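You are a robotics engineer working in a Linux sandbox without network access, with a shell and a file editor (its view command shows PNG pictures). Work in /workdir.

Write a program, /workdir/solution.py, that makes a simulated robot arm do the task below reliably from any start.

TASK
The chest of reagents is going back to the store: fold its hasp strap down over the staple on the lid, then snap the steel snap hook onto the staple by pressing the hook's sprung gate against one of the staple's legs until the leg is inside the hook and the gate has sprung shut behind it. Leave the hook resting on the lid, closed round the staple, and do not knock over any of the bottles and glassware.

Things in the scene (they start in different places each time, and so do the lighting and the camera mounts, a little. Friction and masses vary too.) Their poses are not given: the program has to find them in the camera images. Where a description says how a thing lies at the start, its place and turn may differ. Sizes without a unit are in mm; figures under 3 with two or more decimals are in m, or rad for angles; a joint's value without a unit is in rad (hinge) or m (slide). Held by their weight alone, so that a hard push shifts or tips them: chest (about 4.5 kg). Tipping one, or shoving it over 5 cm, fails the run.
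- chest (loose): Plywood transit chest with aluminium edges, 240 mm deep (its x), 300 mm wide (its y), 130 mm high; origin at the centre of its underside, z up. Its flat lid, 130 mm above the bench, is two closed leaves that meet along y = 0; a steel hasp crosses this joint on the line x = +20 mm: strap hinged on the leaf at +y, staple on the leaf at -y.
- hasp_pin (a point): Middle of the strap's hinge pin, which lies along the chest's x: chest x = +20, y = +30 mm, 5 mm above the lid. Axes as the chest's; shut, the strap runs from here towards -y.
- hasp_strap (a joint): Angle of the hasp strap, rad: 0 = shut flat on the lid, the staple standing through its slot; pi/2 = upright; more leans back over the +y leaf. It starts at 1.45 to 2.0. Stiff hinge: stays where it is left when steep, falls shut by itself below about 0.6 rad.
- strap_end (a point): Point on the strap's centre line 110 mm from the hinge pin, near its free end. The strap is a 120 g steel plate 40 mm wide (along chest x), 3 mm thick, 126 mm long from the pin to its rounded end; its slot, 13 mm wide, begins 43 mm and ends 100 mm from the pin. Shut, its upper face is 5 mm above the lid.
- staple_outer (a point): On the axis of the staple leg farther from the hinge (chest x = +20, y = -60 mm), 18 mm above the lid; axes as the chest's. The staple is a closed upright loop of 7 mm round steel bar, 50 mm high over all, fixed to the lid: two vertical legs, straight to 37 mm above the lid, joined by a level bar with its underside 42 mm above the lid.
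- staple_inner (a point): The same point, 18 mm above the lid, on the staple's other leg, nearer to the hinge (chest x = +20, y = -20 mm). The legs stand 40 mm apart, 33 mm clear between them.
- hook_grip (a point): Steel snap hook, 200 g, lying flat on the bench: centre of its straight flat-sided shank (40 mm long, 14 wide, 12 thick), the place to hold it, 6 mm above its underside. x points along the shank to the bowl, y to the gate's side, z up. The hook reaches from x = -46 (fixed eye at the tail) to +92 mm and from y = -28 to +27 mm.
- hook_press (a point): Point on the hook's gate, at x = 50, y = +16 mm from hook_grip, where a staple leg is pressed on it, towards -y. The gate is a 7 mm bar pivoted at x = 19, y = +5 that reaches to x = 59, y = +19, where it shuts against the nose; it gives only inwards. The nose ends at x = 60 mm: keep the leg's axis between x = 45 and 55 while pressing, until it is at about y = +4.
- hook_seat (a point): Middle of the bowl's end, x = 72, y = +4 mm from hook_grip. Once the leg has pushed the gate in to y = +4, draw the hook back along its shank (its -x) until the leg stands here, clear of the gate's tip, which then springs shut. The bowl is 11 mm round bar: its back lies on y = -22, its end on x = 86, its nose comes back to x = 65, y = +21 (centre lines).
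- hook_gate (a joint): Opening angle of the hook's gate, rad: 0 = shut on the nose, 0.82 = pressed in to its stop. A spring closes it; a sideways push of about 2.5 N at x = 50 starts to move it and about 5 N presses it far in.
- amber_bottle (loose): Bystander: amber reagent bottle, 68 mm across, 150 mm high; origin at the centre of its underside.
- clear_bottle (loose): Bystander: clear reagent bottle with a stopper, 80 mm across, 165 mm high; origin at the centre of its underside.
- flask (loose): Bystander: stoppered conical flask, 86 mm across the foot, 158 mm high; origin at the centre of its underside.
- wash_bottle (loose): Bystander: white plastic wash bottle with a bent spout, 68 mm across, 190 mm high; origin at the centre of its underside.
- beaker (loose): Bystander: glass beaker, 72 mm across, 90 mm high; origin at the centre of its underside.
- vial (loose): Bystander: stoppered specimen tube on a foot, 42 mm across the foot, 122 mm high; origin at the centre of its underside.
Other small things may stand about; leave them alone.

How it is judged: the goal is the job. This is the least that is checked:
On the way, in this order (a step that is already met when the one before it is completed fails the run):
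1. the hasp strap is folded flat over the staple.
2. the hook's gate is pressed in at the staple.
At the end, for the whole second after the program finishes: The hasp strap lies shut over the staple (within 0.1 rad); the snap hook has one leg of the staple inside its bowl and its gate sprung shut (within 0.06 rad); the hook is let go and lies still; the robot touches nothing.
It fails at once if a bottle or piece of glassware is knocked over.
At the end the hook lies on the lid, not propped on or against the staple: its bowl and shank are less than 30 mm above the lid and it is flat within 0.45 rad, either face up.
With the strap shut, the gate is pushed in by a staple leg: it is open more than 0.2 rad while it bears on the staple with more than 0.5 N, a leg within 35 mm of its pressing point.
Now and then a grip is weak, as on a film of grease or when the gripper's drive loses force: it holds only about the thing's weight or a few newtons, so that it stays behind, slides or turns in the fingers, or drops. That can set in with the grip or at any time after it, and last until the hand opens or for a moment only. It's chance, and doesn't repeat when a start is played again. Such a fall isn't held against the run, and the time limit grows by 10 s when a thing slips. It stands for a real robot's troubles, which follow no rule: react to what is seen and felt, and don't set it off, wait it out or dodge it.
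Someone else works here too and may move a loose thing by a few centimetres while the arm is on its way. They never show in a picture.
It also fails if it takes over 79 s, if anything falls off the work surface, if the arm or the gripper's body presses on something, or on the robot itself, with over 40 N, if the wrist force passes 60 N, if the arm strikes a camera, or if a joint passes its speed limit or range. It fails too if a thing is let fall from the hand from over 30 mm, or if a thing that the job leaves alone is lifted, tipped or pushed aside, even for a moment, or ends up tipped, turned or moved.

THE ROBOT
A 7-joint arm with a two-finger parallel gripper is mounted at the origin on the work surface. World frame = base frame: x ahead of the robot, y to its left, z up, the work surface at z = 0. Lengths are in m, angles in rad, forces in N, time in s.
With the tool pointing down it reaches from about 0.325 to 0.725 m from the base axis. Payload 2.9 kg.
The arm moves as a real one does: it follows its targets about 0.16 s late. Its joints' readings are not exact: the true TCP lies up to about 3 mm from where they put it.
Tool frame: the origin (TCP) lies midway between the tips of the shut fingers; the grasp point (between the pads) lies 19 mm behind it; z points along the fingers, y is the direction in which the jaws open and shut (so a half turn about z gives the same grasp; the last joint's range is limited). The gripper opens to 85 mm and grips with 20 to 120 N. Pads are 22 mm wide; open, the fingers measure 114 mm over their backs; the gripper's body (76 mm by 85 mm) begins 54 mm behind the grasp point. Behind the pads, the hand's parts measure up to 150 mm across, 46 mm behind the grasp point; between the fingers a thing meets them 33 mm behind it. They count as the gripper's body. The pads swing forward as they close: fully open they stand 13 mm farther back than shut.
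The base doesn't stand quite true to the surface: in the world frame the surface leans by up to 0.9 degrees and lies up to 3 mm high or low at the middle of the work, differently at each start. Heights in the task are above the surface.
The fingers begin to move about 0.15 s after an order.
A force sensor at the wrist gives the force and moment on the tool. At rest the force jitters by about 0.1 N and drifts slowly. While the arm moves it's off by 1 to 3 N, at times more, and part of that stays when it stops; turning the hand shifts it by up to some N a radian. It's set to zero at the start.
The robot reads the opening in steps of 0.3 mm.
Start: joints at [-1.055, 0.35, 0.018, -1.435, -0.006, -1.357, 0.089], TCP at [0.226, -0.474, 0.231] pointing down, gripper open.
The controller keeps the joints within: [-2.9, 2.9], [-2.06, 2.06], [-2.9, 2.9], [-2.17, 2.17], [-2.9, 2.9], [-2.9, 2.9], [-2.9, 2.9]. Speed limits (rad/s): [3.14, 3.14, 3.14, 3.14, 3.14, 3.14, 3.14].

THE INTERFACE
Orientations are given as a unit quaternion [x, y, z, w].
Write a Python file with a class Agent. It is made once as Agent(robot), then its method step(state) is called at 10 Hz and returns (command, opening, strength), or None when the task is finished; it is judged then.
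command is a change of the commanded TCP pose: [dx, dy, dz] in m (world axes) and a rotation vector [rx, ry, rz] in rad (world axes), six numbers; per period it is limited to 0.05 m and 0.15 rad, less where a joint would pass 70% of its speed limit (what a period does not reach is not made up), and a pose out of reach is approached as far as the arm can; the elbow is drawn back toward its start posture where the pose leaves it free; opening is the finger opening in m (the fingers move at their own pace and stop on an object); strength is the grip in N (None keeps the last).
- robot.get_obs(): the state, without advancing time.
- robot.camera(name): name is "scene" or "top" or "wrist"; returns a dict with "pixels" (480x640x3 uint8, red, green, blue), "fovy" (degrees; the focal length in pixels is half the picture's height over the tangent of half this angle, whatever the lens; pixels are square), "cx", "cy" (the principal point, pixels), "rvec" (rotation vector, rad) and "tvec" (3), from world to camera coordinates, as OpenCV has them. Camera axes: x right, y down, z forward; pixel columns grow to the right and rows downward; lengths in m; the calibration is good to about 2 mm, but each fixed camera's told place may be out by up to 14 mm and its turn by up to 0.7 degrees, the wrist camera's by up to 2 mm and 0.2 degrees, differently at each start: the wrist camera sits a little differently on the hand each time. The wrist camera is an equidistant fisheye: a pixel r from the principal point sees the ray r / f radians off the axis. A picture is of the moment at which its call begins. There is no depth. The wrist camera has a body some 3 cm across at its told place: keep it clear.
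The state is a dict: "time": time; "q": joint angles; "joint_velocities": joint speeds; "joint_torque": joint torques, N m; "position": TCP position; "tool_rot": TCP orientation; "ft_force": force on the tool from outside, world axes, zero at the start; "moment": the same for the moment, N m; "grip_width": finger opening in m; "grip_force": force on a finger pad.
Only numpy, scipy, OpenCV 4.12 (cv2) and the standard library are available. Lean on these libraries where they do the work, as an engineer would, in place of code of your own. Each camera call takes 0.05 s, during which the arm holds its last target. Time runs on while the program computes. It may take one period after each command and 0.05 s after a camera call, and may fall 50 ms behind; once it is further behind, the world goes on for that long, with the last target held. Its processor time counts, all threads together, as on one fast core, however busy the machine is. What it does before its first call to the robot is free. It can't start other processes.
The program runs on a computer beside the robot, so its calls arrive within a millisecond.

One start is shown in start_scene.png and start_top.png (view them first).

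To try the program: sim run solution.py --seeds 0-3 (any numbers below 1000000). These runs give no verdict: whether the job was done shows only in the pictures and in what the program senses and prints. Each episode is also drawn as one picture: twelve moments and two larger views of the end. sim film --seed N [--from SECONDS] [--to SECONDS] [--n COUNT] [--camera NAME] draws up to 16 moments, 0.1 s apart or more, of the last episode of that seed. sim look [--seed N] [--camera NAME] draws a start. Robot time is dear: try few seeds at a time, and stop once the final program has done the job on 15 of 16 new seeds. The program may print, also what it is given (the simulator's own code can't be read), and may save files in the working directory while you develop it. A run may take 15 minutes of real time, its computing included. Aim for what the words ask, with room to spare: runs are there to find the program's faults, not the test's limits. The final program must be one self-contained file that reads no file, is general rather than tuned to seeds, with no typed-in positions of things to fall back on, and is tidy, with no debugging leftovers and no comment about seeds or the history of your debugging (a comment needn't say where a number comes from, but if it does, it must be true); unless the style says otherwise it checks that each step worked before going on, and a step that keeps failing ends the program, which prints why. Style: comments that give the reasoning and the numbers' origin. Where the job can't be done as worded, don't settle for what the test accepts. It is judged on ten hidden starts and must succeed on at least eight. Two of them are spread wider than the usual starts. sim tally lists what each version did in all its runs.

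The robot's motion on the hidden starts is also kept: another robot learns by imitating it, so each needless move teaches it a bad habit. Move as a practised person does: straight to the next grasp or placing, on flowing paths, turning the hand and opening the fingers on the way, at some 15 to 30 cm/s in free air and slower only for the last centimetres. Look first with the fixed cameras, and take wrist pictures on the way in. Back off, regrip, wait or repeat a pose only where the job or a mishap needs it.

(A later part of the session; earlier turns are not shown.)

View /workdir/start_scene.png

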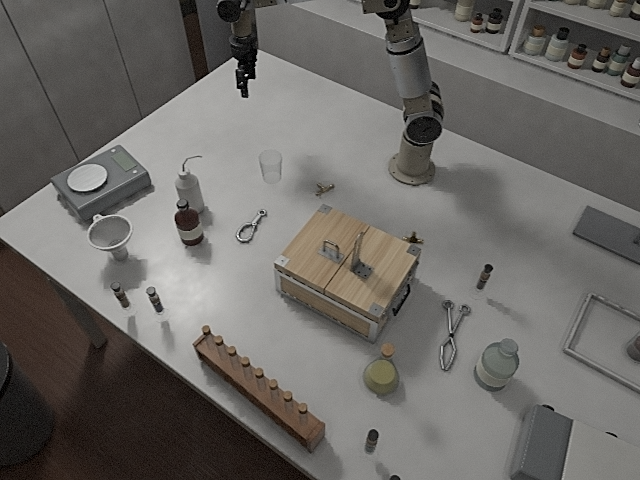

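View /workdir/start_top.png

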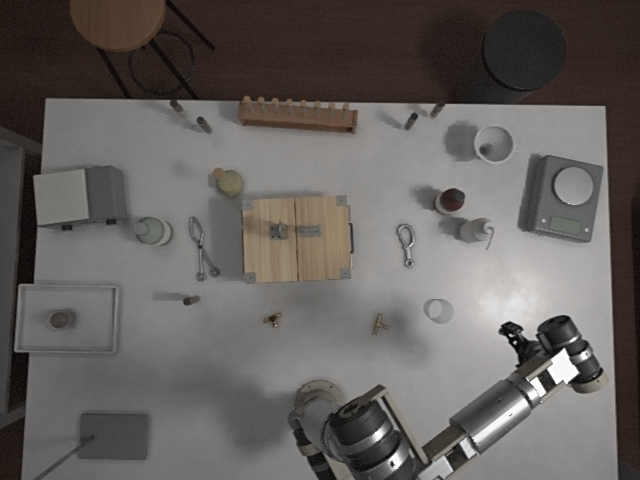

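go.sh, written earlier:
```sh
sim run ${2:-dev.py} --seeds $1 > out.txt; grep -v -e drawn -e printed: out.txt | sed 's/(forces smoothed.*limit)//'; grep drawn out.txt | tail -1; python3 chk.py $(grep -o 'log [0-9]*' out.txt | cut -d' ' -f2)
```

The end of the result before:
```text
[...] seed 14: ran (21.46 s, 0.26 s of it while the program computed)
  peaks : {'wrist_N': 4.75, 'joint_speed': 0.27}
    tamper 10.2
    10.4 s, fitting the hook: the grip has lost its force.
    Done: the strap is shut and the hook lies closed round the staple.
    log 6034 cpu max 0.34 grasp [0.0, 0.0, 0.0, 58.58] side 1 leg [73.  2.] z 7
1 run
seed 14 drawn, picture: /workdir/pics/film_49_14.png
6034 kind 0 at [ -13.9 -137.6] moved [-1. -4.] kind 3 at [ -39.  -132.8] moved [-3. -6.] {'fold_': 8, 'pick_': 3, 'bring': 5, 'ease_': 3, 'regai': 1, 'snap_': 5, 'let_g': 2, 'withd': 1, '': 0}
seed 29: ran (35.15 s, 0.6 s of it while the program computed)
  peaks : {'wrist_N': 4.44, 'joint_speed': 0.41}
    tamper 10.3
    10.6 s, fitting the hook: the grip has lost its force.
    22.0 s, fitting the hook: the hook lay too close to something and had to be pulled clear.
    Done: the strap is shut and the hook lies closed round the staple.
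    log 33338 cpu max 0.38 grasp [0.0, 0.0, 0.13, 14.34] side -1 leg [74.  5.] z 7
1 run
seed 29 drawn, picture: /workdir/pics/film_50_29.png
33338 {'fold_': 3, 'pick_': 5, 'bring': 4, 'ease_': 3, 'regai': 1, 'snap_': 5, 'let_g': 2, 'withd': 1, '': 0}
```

```bash
cd /workdir; mkd(){ cp dev.py dev2.py; cat >> dev2.py <<X
_B=Agent
class Agent(_B):
    weak=0;blind=$2
    def step(s,st):
        if s.weak==0 and s.held is not None and ($1): s.weak=1
        if s.weak==1:
            if s.opening>.01: s.weak=2
            st=dict(st,grip_force=5.)
        return super().step(st)
    def search_below(s):
        s.blind-=1
        return s.blind<0 and super().search_below()
    def behind_strap(s,a,gap=0.,aside=0.):
        return super().behind_strap(max(a,1.0) if $3 and s.mishap is None else a,gap,aside)
X
}; mkd "s.hand[2,3]>.19" 2 False; sh go.sh 15 dev2.py; mkd "apart(s.hand,s.lid)<.12" 0 True; sh go.sh 16 dev2.py
```

```bash
cd /workdir; cat p3.py; awk 'length>100' solution.py
```

```text
seed 15: ran (26.47 s, 0.37 s of it while the program computed)
  peaks : {'wrist_N': 5.22, 'joint_speed': 0.37}
    10.9 s, fitting the hook: the grip has lost its force.
    Done: the strap is shut and the hook lies closed round the staple.
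    log 18528 cpu max 0.56 grasp [0.0, 0.0, 0.0, 27.68] side 1 leg [74.  3.] z 7
1 run
seed 15 drawn, picture: /workdir/pics/film_51_15.png
18528 {'fold_': 3, 'pick_': 2, 'bring': 4, 'ease_': 4, 'regai': 4, 'snap_': 6, 'let_g': 2, 'withd': 1, '': 1}
seed 16: ran (25.57 s, 0.32 s of it while the program computed)
  peaks : {'wrist_N': 4.62, 'joint_speed': 0.36}; upsets: ['chest was moved 20 mm at 2.2 s']
    5.0 s, folding the strap: the strap did not fall shut.
    16.4 s, fitting the hook: the grip has lost its force.
    Done: the strap is shut and the hook lies closed round the staple.
    log 24224 cpu max 0.36 grasp [0.0, 0.0, 0.0, 88.0] side 1 leg [73.  5.] z 7
1 run
seed 16 drawn, picture: /workdir/pics/film_52_16.png
24224 kind 0 at [ 83.6 -94. ] moved [0. 1.] kind 1 at [ 93.6 -99. ] moved [ 5. -5.] kind 2 at [ 93.6 -94. ] moved [-1.  0.] kind 0 at [ 78.2 111. ] moved [0. 0.] kind 1 at [ 83.2 121. ] moved [0. 0.] {'fold_': 3, 'ease_': 4, 'clear': 1, 'pick_': 3, 'bring': 4, 'regai': 4, 'snap_': 4, 'let_g': 1, 'withd': 1, '': 1}
```

```text
# ---------------------------------------------------------------- the job

TRAVEL_HEIGHT = 0.225  # of the fingertips; the tallest bottle is 0.19 m
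CARRY_HEIGHT = 0.205  # of the hook: no higher than need be, in case it falls
WORK_HEIGHT = 20 * MM  # of the hook above the lid: clear of the strap and the staple's bar
LIGHT_GRIP = 20  # the gripper's least
FIRM_GRIP = 60  # ample against the gate's 5 N at 50 mm from pads 22 mm wide
SHANK = 14 * MM
# The part of the bench that the fixed cameras search: all that the arm reaches ahead.
WORK_CENTRE, WORK_HALF = (0.52, 0.0), (0.27, 0.62)

# How far a guess of the hook's pose may be off, and the supports of fit_hook() to trust.
BENCH_SLACK = [4 * MM, 4 * MM, 5 * MM, 0.003, 0.003, 0.05]
LID_SLACK = [4 * MM, 4 * MM, 0.7 * MM, 0.03, 0.05, 0.05]
PROPPED_SLACK = [5 * MM, 5 * MM, 6 * MM, 0.15, 0.12, 0.05]
HELD_SLACK = [3.5 * MM, 2 * MM, 1.5 * MM, 0.005, 0.08, 0.03]
LIKELY, SURE = 1.7, 2.3
# Guesses for a hook that has fallen with its bowl, or its tail, on the staple.
PROPPED = [pose([0, 0, 18 * MM], pitch=-0.4), pose([0, 0, 30 * MM], pitch=0.35)]


class Agent:
    def __init__(self, robot):
        self.robot = robot
        self.state = robot.get_obs()
        # Commands are changes of the commanded pose. That begins at the stated start
        # pose, from which friction holds the resting arm a few mm away.
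        hand = hand_pose(self.state)
        at_start = norm(hand[:3, 3] - START_TCP) < 15 * MM
        self.command = pose(START_TCP, angles(hand)[0]) if at_start else hand
        self.home, self.path = self.command.copy(), Path(self.command)
        self.opening, self.strength = self.state["grip_width"], LIGHT_GRIP
        self.watch, self.watch_period, self.watched = None, 0.0, -1.0
        self.force_limit, self.force_zero = 25, np.zeros(3)

        # What is known of the scene, and when it was last seen.
        self.lid = self.hook = self.vessels = self.leg_aimed_at = None
        self.side = 1  # -1 if a fall has turned the hook over
        self.lid_seen = self.hook_seen = -np.inf
        self.strap_votes = np.zeros_like(STRAP_ANGLES)
        self.strap_shut = self.gate_shut = self.gate_pressed = False
        # The chosen grasp, the room it leaves, and where and when the hand closed.
        self.grasp = self.room = self.picked_at = self.picked_time = None
        # The hook's pose in the hand: as it was taken, and now (None if not held).
        self.taken = self.held = None
        self.mishap, self.places_tried = None, []
        self.job = self.run()

    def step(self, state):
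        """Sense, run the job for one period of ticks and command the path's new target."""
        self.state = state
        try:
            ticks = 10
            try:
                self.feel()
                if self.watch and self.now - self.watched >= self.watch_period:
                    self.watched = self.now
                    ticks = 15  # a picture makes the period 0.05 s longer
                    self.watch(Picture(self.robot, "wrist"))
            except Mishap as mishap:
                self.job.throw(mishap)
            for _ in range(ticks):
                next(self.job)
        except GiveUp as reason:
            print(f"Giving up: {reason}.")
            return None
        except StopIteration:
            return None
        target = self.path.target()
        shift = target[:3, 3] - self.command[:3, 3]
        turn = Rotation.from_matrix(target[:3, :3] @ self.command[:3, :3].T).as_rotvec()
        share = 1 / max(1, norm(shift) / 0.049, norm(turn) / 0.149)
        self.command[:3, 3] += share * shift
        self.command[:3, :3] = Rotation.from_rotvec(share * turn).as_matrix() @ self.command[:3, :3]
        return share * np.r_[shift, turn], self.opening, self.strength

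    @property
    def now(self):
        return self.state["time"]

    @property
    def hand(self):
        return hand_pose(self.state)

    @property
    def force(self):
        return self.state["ft_force"] - self.force_zero

    def feel(self):
        if self.force_limit is None:  # already dealing with a mishap
            return
        if norm(self.force) > self.force_limit:
            raise Blocked(f"the hand met something with {norm(self.force):.0f} N")
        if self.held is not None:
            self.feel_grip()

    def feel_grip(self):
        if self.state["grip_width"] < SHANK / 2:
            raise Slipped("the hook has slipped out of the fingers")
        if self.state["grip_force"] < FIRM_GRIP / 2 and self.now > self.picked_time + 0.3:
            raise Slipped("the grip has lost its force")

    # ---- building blocks; the generators yield once a tick

    def go(self, goal, speed):
        """Lead the hand to goal(), which follows the latest estimates."""
        while not self.path.advance(goal(), speed):
            yield
        yield

    def wait(self, seconds, until=lambda: False):
        end = self.now + seconds
        while self.now < end and not until():
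            self.path.rest()
            yield

    def arrive(self, tolerance):
        goal = self.path.lead()[:3, 3]
        yield from self.wait(1.0, lambda: norm(self.state["position"] - goal) < tolerance)

    def rise_to(self, height, speed=BRISK):
        lead = self.path.lead()
        if lead[2, 3] < height:
            yield from self.go(lambda: at_height(lead, height), speed)

    def confirm(self, check, complaint):
        """Go straight on if check() holds; else give the pictures a second to show it."""
        yield from self.wait(1.0, check)
        if not check():
            raise Mishap(complaint)

    def stop(self, softly=False):
        """Stay where the hand is, or softly run out to the command, which is ahead of it."""
        self.path = Path(self.command if softly else self.hand)
        self.watch, self.force_limit = None, None

    def look_with(self, watch, period=0.2):
        self.watch, self.watch_period = watch, period

    def guard(self, limit):
        """Stop at this much force from now on; the sensor's offset changes with the pose."""
        self.force_limit = limit
        if norm(self.force) < 5:  # more than that is contact, not offset
            self.force_zero = np.array(self.state["ft_force"])

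    # ---- where things are

    def over_lid(self, T):
        return (np.abs(apply(inv(self.lid), T[:3, 3])[:2]) < LID_HALF).all()

    def above_lid(self, T):
        return apply(inv(self.lid), T[:3, 3])[2]

    def leg_in_hook(self):
        """The staple leg's x and y in the hook's frame, in mm, y towards the gate."""
        return apply(inv(self.hook) @ self.lid, LEG[self.side])[:2] * [1, self.side] / MM

    def threaded(self):
        """Is the leg within the ring of bowl and gate, having come in by the gate?"""
        ring = np.float32(np.vstack([BOWL, GATE[::-1]]) / MM)
        return (self.gate_pressed and self.above_lid(self.hook) < STAPLE_TOP
                and cv2.pointPolygonTest(ring, tuple(self.leg_in_hook()), False) > 0)

    def finished(self):
        """Has the hook just been seen lying flat on the lid, shut round the leg?"""
        return (self.held is None and self.now - self.hook_seen < 0.6 and self.threaded()
                and self.gate_shut and self.above_lid(self.hook) < 20 * MM
                and self.hook[2, 2] > np.cos(0.3))

    def behind_strap(self, angle, gap=0.0, aside=0.0):
        """Hand pose with the shut fingertips on the back of the strap standing at angle.

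        On a steep strap they bear 104 mm from the pin: in trials they rode over its end
        from 112 mm on. Lower down they move out, to stay above the staple. Each
        fingertip is about 8 mm thick.
        """
        r = np.interp(angle, [0.5, 1.1], [115, 104]) * MM
        return self.lid @ pose(PIN + [aside, 8 * MM + gap - r * np.cos(angle), r * np.sin(angle)])

    def at_leg(self, x, y, height=WORK_HEIGHT):
        """Pose of the hook level over the lid with the leg at (x, y) mm in its frame."""
        leg = LEG[self.side]
        return self.lid @ pose([leg[0] - x * MM, leg[1] - self.side * y * MM, height])

    # ---- what the wrist pictures are used for

    def see_lid(self, picture):
        """Follow the lid; if it is not where it was, someone may have moved the chest."""
        if norm((picture.eye - self.lid[:3, 3])[:2]) > 0.24 or picture.eye[2] < 0.24:
            return False  # from farther off or lower down its sides are taken for its lid
        outline = SHUT_LID_OUTLINE if self.strap_shut else LID_OUTLINE
        fit = fit_lid(picture, outline, self.lid)
        if fit.support < 0.8:
            yaws = angles(self.lid)[0] + np.linspace(-0.3, 0.3, 11)
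            other = fit_lid(picture, outline, match_lid(picture, self.lid[:3, 3], 0.08, yaws))
            if other.support > fit.support + 0.1:
                fit = other
        if fit.support < 0.65 or fit.seen < 80:
            return False
        self.lid, self.lid_seen = fit.pose, self.now
        return True

    def see_open_strap(self, picture):
        # From one viewpoint two angles can look alike; summed along the way they do not.
        if self.see_lid(picture) and norm((picture.eye - self.lid[:3, 3])[:2]) < 0.16:
            self.strap_votes += np.maximum(strap_evidence(picture, self.lid), 0) ** 2

    def see_strap_fall(self, picture):
        self.see_lid(picture)
        evidence = strap_evidence(picture, self.lid)
        if STRAP_ANGLES[evidence.argmax()] < 0.1 and evidence.max() > 0.3:
            self.strap_shut = True

    def fit_lying_hook(self, picture, guess, side):
        """Fit the hook lying flat; on the lid, where the hasp may prop it up, tilted too."""
        outline = sided(HOOK_OUTLINE, side)
        if self.above_lid(guess) < -20 * MM:
            return fit_hook(picture, outline, level(guess), BENCH_SLACK)
        flat = pose([0, 0, HOOK_REST + MM - self.above_lid(guess)]) @ level(guess)
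        fit = fit_hook(picture, outline, flat, LID_SLACK)
        if fit.support < SURE:
            for T in (guess, *(flat @ tilt for tilt in PROPPED)):
                other = fit_hook(picture, outline, T, PROPPED_SLACK)
                if other.support > max(fit.support + 0.3, SURE):
                    fit = other
        return fit

    def see_lying_hook(self, picture):
        """Follow the hook, searching round about if it is not where it was."""
        fit = self.fit_lying_hook(picture, self.hook, self.side)
        if fit.support < SURE:
            yaws = HOOK_YAWS[np.abs(wrap(HOOK_YAWS - angles(self.hook)[0])) < 0.8]
            centre = apply(self.hook, [*HOOK_MIDDLE, 0])
            guess = match_hook(picture, centre, 0.09, yaws, [self.side])[0][1]
            fit = max(fit, self.fit_lying_hook(picture, guess, self.side), key=lambda f: f.support)
        if fit.support < LIKELY or fit.seen < 50:
            return False
        height = fit.pose[2, 3]
        if self.now - self.hook_seen < 1.0:  # it comes from apparent size and is the least sure
            height = (height + self.hook[2, 3]) / 2
        self.hook, self.hook_seen = at_height(fit.pose, height), self.now
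        if self.over_lid(self.hook):
            self.gate_shut = gate_is_shut(picture, self.hook, self.side)
        return True

    def see_way_to_hook(self, picture):
        """Keep the hook's pose, its neighbours and the choice of grasp up to date."""
        self.see_lid(picture)
        if norm((picture.eye - self.hook[:3, 3])[:2]) > 0.22:
            return
        before, known = self.hook, self.now - self.hook_seen < 1.0
        if not self.see_lying_hook(picture):
            return
        height = picture.hand[2, 3] - self.hook[2, 3]
        if height > 0.12:
            if not self.over_lid(self.hook):
                if not self.vessels.views or apart(self.vessels.centre, self.hook) > 25 * MM:
                    self.vessels = VesselMap(self.hook, self.vessels.found)
                self.vessels.add(picture, self.hook)
            self.plan_grasp()
        elif known and apart(before, self.hook) > 8 * MM:
            raise Mishap("the hook was moved just as the hand came down")

    def measure_grip(self, picture):
        """Fit the hook in the fingers; if it is not as taken, try it swung bowl down."""
        outline = sided(BODY_OUTLINE, self.side)
        fit = fit_hook(picture, outline, picture.hand @ self.taken, HELD_SLACK)
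        if fit.support < SURE:
            for droop in np.arange(0.3, 1.6, 0.3):
                guess = picture.hand @ pose(pitch=droop) @ self.taken
                other = fit_hook(picture, outline, guess, HELD_SLACK)
                if other.seen > 30 and other.support > max(fit.support + 0.3, LIKELY):
                    fit = other
        if fit.support < LIKELY - 0.2:
            return False
        self.hook, self.held = fit.pose, inv(picture.hand) @ fit.pose
        return True

    def see_held_hook(self, picture):
        self.see_lid(picture)
        if not self.measure_grip(picture):
            raise Slipped("the hook is out of its place in the fingers")
        # The fit itself scatters by up to about 0.08 rad and 2 mm.
        change = inv(self.taken) @ self.held
        if np.abs(angles(change)).max() > 0.2 or norm(change[:3, 3]) > 9 * MM:
            raise Slipped("the hook has shifted in the fingers")

    def see_gate_on_leg(self, picture):
        self.see_held_hook(picture)
        self.gate_shut = gate_is_shut(picture, self.hook, self.side)
        if self.leg_in_hook()[1] < 15:  # it meets the shut gate at y = 23
            self.gate_pressed = True
        # The chest slides at little more than the gate's force: never go on pushing it.
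        if apart(self.at_leg(0, 0), self.leg_aimed_at) > 5 * MM:
            raise Mishap("the chest moved as the hook came up to the staple")

    def see_result(self, picture):
        self.see_lid(picture)
        self.see_lying_hook(picture)

    # ---- the steps

    def run(self):
        top = Picture(self.robot, "top")
        # The chest stands with its x away from the robot, give or take a quarter turn.
        self.lid = match_lid(top, [*WORK_CENTRE, LID_HEIGHT], WORK_HALF, np.arange(-1.55, 1.6, 0.1))
        _, self.hook, self.side = self.hook_candidates(top, WORK_CENTRE, WORK_HALF, False, [1])[0]
        self.vessels = VesselMap(self.hook)
        yield from self.persist("folding the strap", self.fold_strap, self.clear_strap, 4)
        yield from self.persist("fitting the hook", self.fit_hook_on_staple, self.regain_hook, 9)
        print("Done: the strap is shut and the hook lies closed round the staple.")

    def persist(self, name, step, recover, tries):
        for attempt in range(tries):
            try:
                if attempt:
                    yield from self.ease_off()
                    yield from recover()
                yield from step()
                return
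            except Mishap as mishap:
                print(f"{self.now:.1f} s, {name}: {mishap}.")
< truncated lines 323-332 >
...low for the farthest that it may lean back.
            votes = self.strap_votes * (STRAP_ANGLES > (1.3 if first_try else -1))
            return STRAP_ANGLES[votes.argmax()] if votes.max() > 0.15 else 2.0

        self.opening = 0.0
        self.strap_votes[:] = 0
        self.look_with(self.see_open_strap)
        self.guard(25)
        yield from self.go(lambda: self.behind_strap(np.pi / 2, -20 * MM, -60 * MM), FAST)
        if not first_try:
            yield from self.wait(0.8)
            if angle() < 0.1:
                self.strap_shut = True
                return
        yield from self.go(lambda: self.behind_strap(max(angle(), 0.7), 30 * MM, -48 * MM), BRISK)
        yield from self.confirm(lambda: self.now - self.lid_seen < 0.6, "the lid is not in view")
        yield from self.go(lambda: self.behind_strap(max(angle(), 0.7), 30 * MM), BRISK)
        self.look_with(self.see_lid)
        for a in np.linspace(max(angle(), 0.7), 0.7, 7):
            yield from self.go(lambda: self.behind_strap(a), 0.14)

        # It falls by itself below 0.6 rad; at 0.5 the tips are still 10 mm above the staple.
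        self.look_with(self.see_strap_fall, 0)
        yield from self.go(lambda: self.behind_strap(0.5), 0.1)
        if not first_try:  # a stiffer hinge: follow it farther down, beside the staple
            for a in (0.5, 0.2):
                yield from self.go(lambda: self.behind_strap(a, aside=-21 * MM), GENTLE)
        yield from self.wait(0.25)  # or the rounding of the path would cut the push short
        yield from self.rise_to(TRAVEL_HEIGHT - 5 * MM, GENTLE)
        yield from self.confirm(lambda: self.strap_shut, "the strap did not fall shut")

    def fit_hook_on_staple(self):
        if self.finished():
            yield from self.withdraw()
            return
        if self.held is None:
            yield from self.pick_hook()
        if not self.threaded():
            yield from self.bring_hook()
        yield from self.snap_hook()
        yield from self.let_go()
        yield from self.withdraw()

    def plan_grasp(self):
        self.grasp, self.room = choose_grasp(self.hook, self.side, self.lid, self.vessels.found)
        self.opening = self.grasp.opening

    def pick_hook(self):
        def grasp(above=0.0):
            yaw, pitch, _ = angles(self.hook)
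            return pose(self.hook[:3, 3] + [0, 0, above], yaw, pitch) @ self.grasp.pose

        self.plan_grasp()
        self.look_with(self.see_way_to_hook)
        self.guard(20)
        distance = apart(self.hand, grasp())
        if distance > 30 * MM or self.hand[2, 3] > TRAVEL_HEIGHT - 40 * MM:
            # Over the glassware, then straight down between it.
            yield from self.rise_to(TRAVEL_HEIGHT - 5 * MM)
            yield from self.go(lambda: at_height(grasp(), TRAVEL_HEIGHT), FAST)
            yield from self.confirm(lambda: self.now - self.hook_seen < 1.0,
                                    "the hook is not where it was thought to be")
            yield from self.go(lambda: grasp(min(0.1, TRAVEL_HEIGHT - self.hook[2, 3])), BRISK)
        elif distance > 4 * MM or abs(angles(inv(self.hand) @ grasp())[0]) > 0.15:
            yield from self.rise_to(self.hook[2, 3] + 20 * MM)
        if self.room < 2 * MM:
            yield from self.drag_hook_clear()
            raise Mishap("the hook lay too close to something and had to be pulled clear")
        if self.path.lead()[2, 3] > self.hook[2, 3] + 15 * MM:
            yield from self.go(lambda: grasp(25 * MM), BRISK)
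        self.guard(12)
        yield from self.go(grasp, GENTLE)
        yield from self.arrive(6 * MM)  # the rest is covered before the fingers touch

        self.look_with(None)
        self.guard(40)
        # At their own pace the fingers would flick the hook into line, and stopping it
        # kicks the last joint past its speed limit. So close in ever smaller steps.
        self.strength = LIGHT_GRIP
        while self.opening > SHANK - 2 * MM:
            self.opening -= np.interp(self.opening, [17 * MM, 30 * MM], [0.015, 0.06]) * TICK
            self.path.rest()
            yield
        self.opening = 0.0
        yield from self.wait(1.2, lambda: self.state["grip_width"] < SHANK + 2 * MM
                             and self.state["grip_force"] > LIGHT_GRIP / 2)
        self.strength = FIRM_GRIP
        if not SHANK / 2 < self.state["grip_width"] < SHANK + 2 * MM:
            raise Mishap("the fingers did not close on the shank")
        # Closing has centred the shank between the pads and turned it into line.
        self.picked_at, self.picked_time = self.hand, self.now
        middle = self.hand @ pose([3 * MM, 0, 0])
        self.hook = pose([*middle[:2, 3], self.hook[2, 3]], angles(self.hand)[0], angles(self.hook)[1])
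        self.held = self.taken = inv(self.hand) @ self.hook

    def move_hook(self, x, y, speed, height=WORK_HEIGHT):
        yield from self.go(lambda: self.at_leg(x, y, height) @ inv(self.held), speed)

    def bring_hook(self):
        """Bring the gate opposite the leg, with 15 mm between the leg and the nose."""
        self.gate_pressed = False
        self.look_with(self.see_held_hook)
        self.guard(25)
        x, y = self.leg_in_hook()
        turn = angles(inv(self.lid) @ self.hook)[0]
        if self.above_lid(self.hook) > 0 and 0 < x < 110 and 12 < y < 80 and abs(turn) < 0.3:
            # Already beside the staple: get the nose clear of the leg before lining up.
            yield from self.move_hook(x, max(y, 38), GENTLE)
            yield from self.move_hook(49, 38, GENTLE)
        else:
            yield from self.rise_to(CARRY_HEIGHT, 0.22)
            yield from self.move_hook(49, 45, FAST, CARRY_HEIGHT - LID_HEIGHT)
            yield from self.confirm(lambda: self.now - self.lid_seen < 0.6, "the lid is not in view")
            self.guard(15)
            yield from self.move_hook(49, 45, 0.11)

    def snap_hook(self):
        """Press the gate in on the leg, draw the leg into the bowl and lower the hook."""
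        self.leg_aimed_at = self.at_leg(0, 0)
        self.look_with(self.see_gate_on_leg, 0)
        self.guard(15)  # the gate needs about 5 N
        if not self.threaded():
            yield from self.move_hook(49, 25, 0.05)
        if not self.threaded() or self.leg_in_hook()[0] < 55:
            # The rounding of the corner takes back the 1 mm by which this passes y = 4.
            yield from self.move_hook(50, 3, CREEP)
        # The arm springs towards the leg as the gate lets go, so ease off on the way.
        yield from self.move_hook(72.5, 7, CREEP)
        # The bowl comes to rest on the strap: 5 mm, plus its bar's radius.
        yield from self.move_hook(72.5, 4, CREEP, 11 * MM)
        yield from self.arrive(3 * MM)
        yield from self.confirm(lambda: self.gate_shut and self.threaded(),
                                "the gate has not shut behind the leg")

    def let_go(self):
        self.look_with(None)
        self.held, self.opening = None, SHANK + 16 * MM
        yield from self.wait(1.0, lambda: self.state["grip_width"] > SHANK + 2 * MM)

    def withdraw(self):
        self.look_with(self.see_result)
        self.guard(25)
        yield from self.rise_to(self.lid[2, 3] + 60 * MM)
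        yield from self.arrive(10 * MM)
        yield from self.confirm(self.finished, "the hook does not lie closed round the staple")

    # ---- after a mishap

    def ease_off(self):
        """Come to rest, giving way by 5 mm to whatever the hand has met."""
        if isinstance(self.mishap, Blocked):
            away = pose(5 * MM * self.force / norm(self.force)) @ self.hand
            yield from self.go(lambda: away, BRISK)
        yield from self.wait(0.3)

    def clear_strap(self):
        """Lift the fingers over the strap and come round to its side again."""
        height = self.lid[2, 3] + STRAP_LENGTH + 25 * MM
        self.look_with(self.see_lid)
        yield from self.rise_to(height)
        yield from self.go(
            lambda: at_height(self.behind_strap(np.pi / 2, -20 * MM, -60 * MM), height), BRISK)

    def regain_hook(self):
        """Carry on with a sound grip; otherwise put the hook down and see where it lies."""
        if self.held is not None:
            try:
                self.see_held_hook(Picture(self.robot, "wrist"))
                self.feel_grip()
                return
            except Slipped:
                self.held = None
            yield from self.put_hook_down()
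        if self.opening < SHANK:
            yield from self.let_go()
            yield from self.wait(0.3)  # for the hook to settle
        yield from self.find_hook()

    def put_hook_down(self):
        """Lay a slipping hook on the nearest place known to be free, unless it falls first."""
        hand = self.hand
        if self.over_lid(hand) and self.above_lid(hand) < 35 * MM:
            rest = pose([0, 0, 12 * MM - self.above_lid(self.hook)]) @ hand
        else:
            rest = min(pose([0, 0, 2 * MM]) @ self.picked_at,
                       self.at_leg(100, 20, 11 * MM) @ inv(self.taken), key=lambda T: apart(T, hand))
        droop = np.clip(np.arctan2(-self.hook[2, 0], self.hook[2, 2]), 0, np.pi / 2)
        way = []
        if apart(rest, hand) > 30 * MM:
            height = max(hand[2, 3], LID_HEIGHT + STAPLE_TOP + 10 * MM + HOOK_REACH * np.sin(droop))
            way = [(at_height(hand, height), FAST), (at_height(rest, height), FAST)]
        else:
            droop = min(droop, np.arcsin(np.clip((hand - rest)[2, 3] / HOOK_REACH, 0, 1)))
        # A hanging hook lands on its bowl and is laid flat by drawing the hand back and down.
        for i, a in enumerate(np.linspace(droop, 0, 6)):
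            shift = HOOK_REACH * np.array([0.6 * (1 - np.cos(a)), 0, np.sin(a)])
            T = pose(level(rest)[:3, :3] @ shift) @ rest
            if i == 0 and (way or hand[2, 3] > T[2, 3] + 20 * MM):
                way.append((pose([0, 0, 20 * MM]) @ T, BRISK))
            way.append((T, GENTLE))
        self.force_limit = 25
        try:
            for T, speed in way:
                for _ in self.go(lambda: T, speed):
                    if self.state["grip_width"] < SHANK / 2:
                        self.stop()
                        return
                    yield
            yield from self.arrive(4 * MM)
        except Blocked:
            self.stop()
        self.hook = rest @ self.taken

    def drag_hook_clear(self):
        start, end, room = choose_drag(self.hook, self.lid, self.vessels.found)
        if room < 0:
            raise GiveUp("there is no room for the hand where the hook lies")
        self.opening, self.strength = 0.0, LIGHT_GRIP
        self.look_with(None)
        yield from self.rise_to(TRAVEL_HEIGHT)
        yield from self.go(lambda: at_height(start, TRAVEL_HEIGHT), BRISK)
        yield from self.go(lambda: pose([0, 0, 30 * MM]) @ start, BRISK)
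        self.guard(15)
        yield from self.go(lambda: start, CREEP)
        yield from self.arrive(4 * MM)
        yield from self.go(lambda: end, GENTLE)
        yield from self.arrive(15 * MM)
        yield from self.rise_to(TRAVEL_HEIGHT)
        self.hook = end @ inv(start) @ self.hook
        yield from self.go(lambda: at_height(level(self.hook), TRAVEL_HEIGHT), BRISK)
        yield from self.arrive(10 * MM)

    def hook_candidates(self, picture, centre, half, on_lid, sides=(1, -1)):
        """Matches of the hook lying on the lid, or else on the bench, best first."""
        # The hasp's steel on the lid, and the whole chest on the bench, only mislead.
        shape = HASP if on_lid else 1.08 * WOOD
        ignore = apply(self.lid, np.c_[shape, np.zeros(len(shape))])
        height = self.lid[2, 3] + HOOK_REST - (0 if on_lid else LID_HEIGHT)
        found = match_hook(picture.without(ignore), [*centre, height], half, HOOK_YAWS, sides)
        return [f for f in found if self.over_lid(f[1] @ pose([*HOOK_MIDDLE, 0])) == on_lid]

    def search_below(self):
        """Look for the hook, either face up, in all that the wrist camera sees."""
        picture = Picture(self.robot, "wrist")
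        self.see_lid(picture)
        guesses = []
        if self.hook[2, 3] < 25 * MM or abs(self.above_lid(self.hook)) < 25 * MM:
            guesses.append((self.hook, self.side))
        for on_lid in (False, True):
            if not on_lid or picture.hand[2, 3] > LID_HEIGHT - 10 * MM:
                found = self.hook_candidates(picture, picture.eye[:2], 0.24, on_lid)
                guesses += [f[1:] for side in (1, -1) for f in [f for f in found if f[2] == side][:2]]
        fits = [(self.fit_lying_hook(picture, T, side), side) for T, side in guesses]
        fits = [(fit, side) for fit, side in fits if fit.support > SURE and fit.seen > 60]
        if fits:
            fit, self.side = max(fits, key=lambda f: f[0].support)
            self.hook, self.hook_seen = fit.pose, self.now
            self.gate_shut = gate_is_shut(picture, self.hook, self.side)
        return bool(fits)

    def search_from_afar(self, least):
        """Take the fixed cameras' best match, if it is good enough and not yet tried."""
        found = []
        for name in ("top", "scene"):
            picture = Picture(self.robot, name)
            for on_lid in (False, True):
                found += self.hook_candidates(picture, WORK_CENTRE, WORK_HALF, on_lid)
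        found = [f for f in found
                 if f[0] > least and all(apart(f[1], T) > 50 * MM for T in self.places_tried)]
        if found:
            _, self.hook, self.side = max(found, key=lambda f: f[0])
            self.hook_seen = -np.inf
            self.places_tried.append(self.hook)
        return bool(found)

    def find_hook(self):
        """Look from here, from higher up, with the fixed cameras, then with the arm aside."""
        if self.search_below():
            return
        if self.hand[2, 3] < TRAVEL_HEIGHT - 10 * MM:
            yield from self.rise_to(TRAVEL_HEIGHT)
            yield from self.arrive(5 * MM)
            if self.search_below():
                return
        # In sample top pictures the hook scored 0.68 or more, other things 0.62 or less.
        if self.search_from_afar(0.65):
            return
        self.guard(20)
        yield from self.go(lambda: self.home, FAST)
        yield from self.arrive(10 * MM)
        if not self.search_from_afar(0.5):
            raise GiveUp("the hook cannot be found")
                     if 55 < np.hypot(x - np.clip(x, -10, 60), y) and np.hypot(x - 20, y) < 150]) * MM
        self.hook = pose([*middle[:2, 3], self.hook[2, 3]], angles(self.hand)[0], angles(self.hook)[1])
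            yield from self.confirm(lambda: self.now - self.lid_seen < 0.6, "the lid is not in view")
                       self.at_leg(100, 20, 11 * MM) @ inv(self.taken), key=lambda T: apart(T, hand))
                guesses += [f[1:] for side in (1, -1) for f in [f for f in found if f[2] == side][:2]]
```

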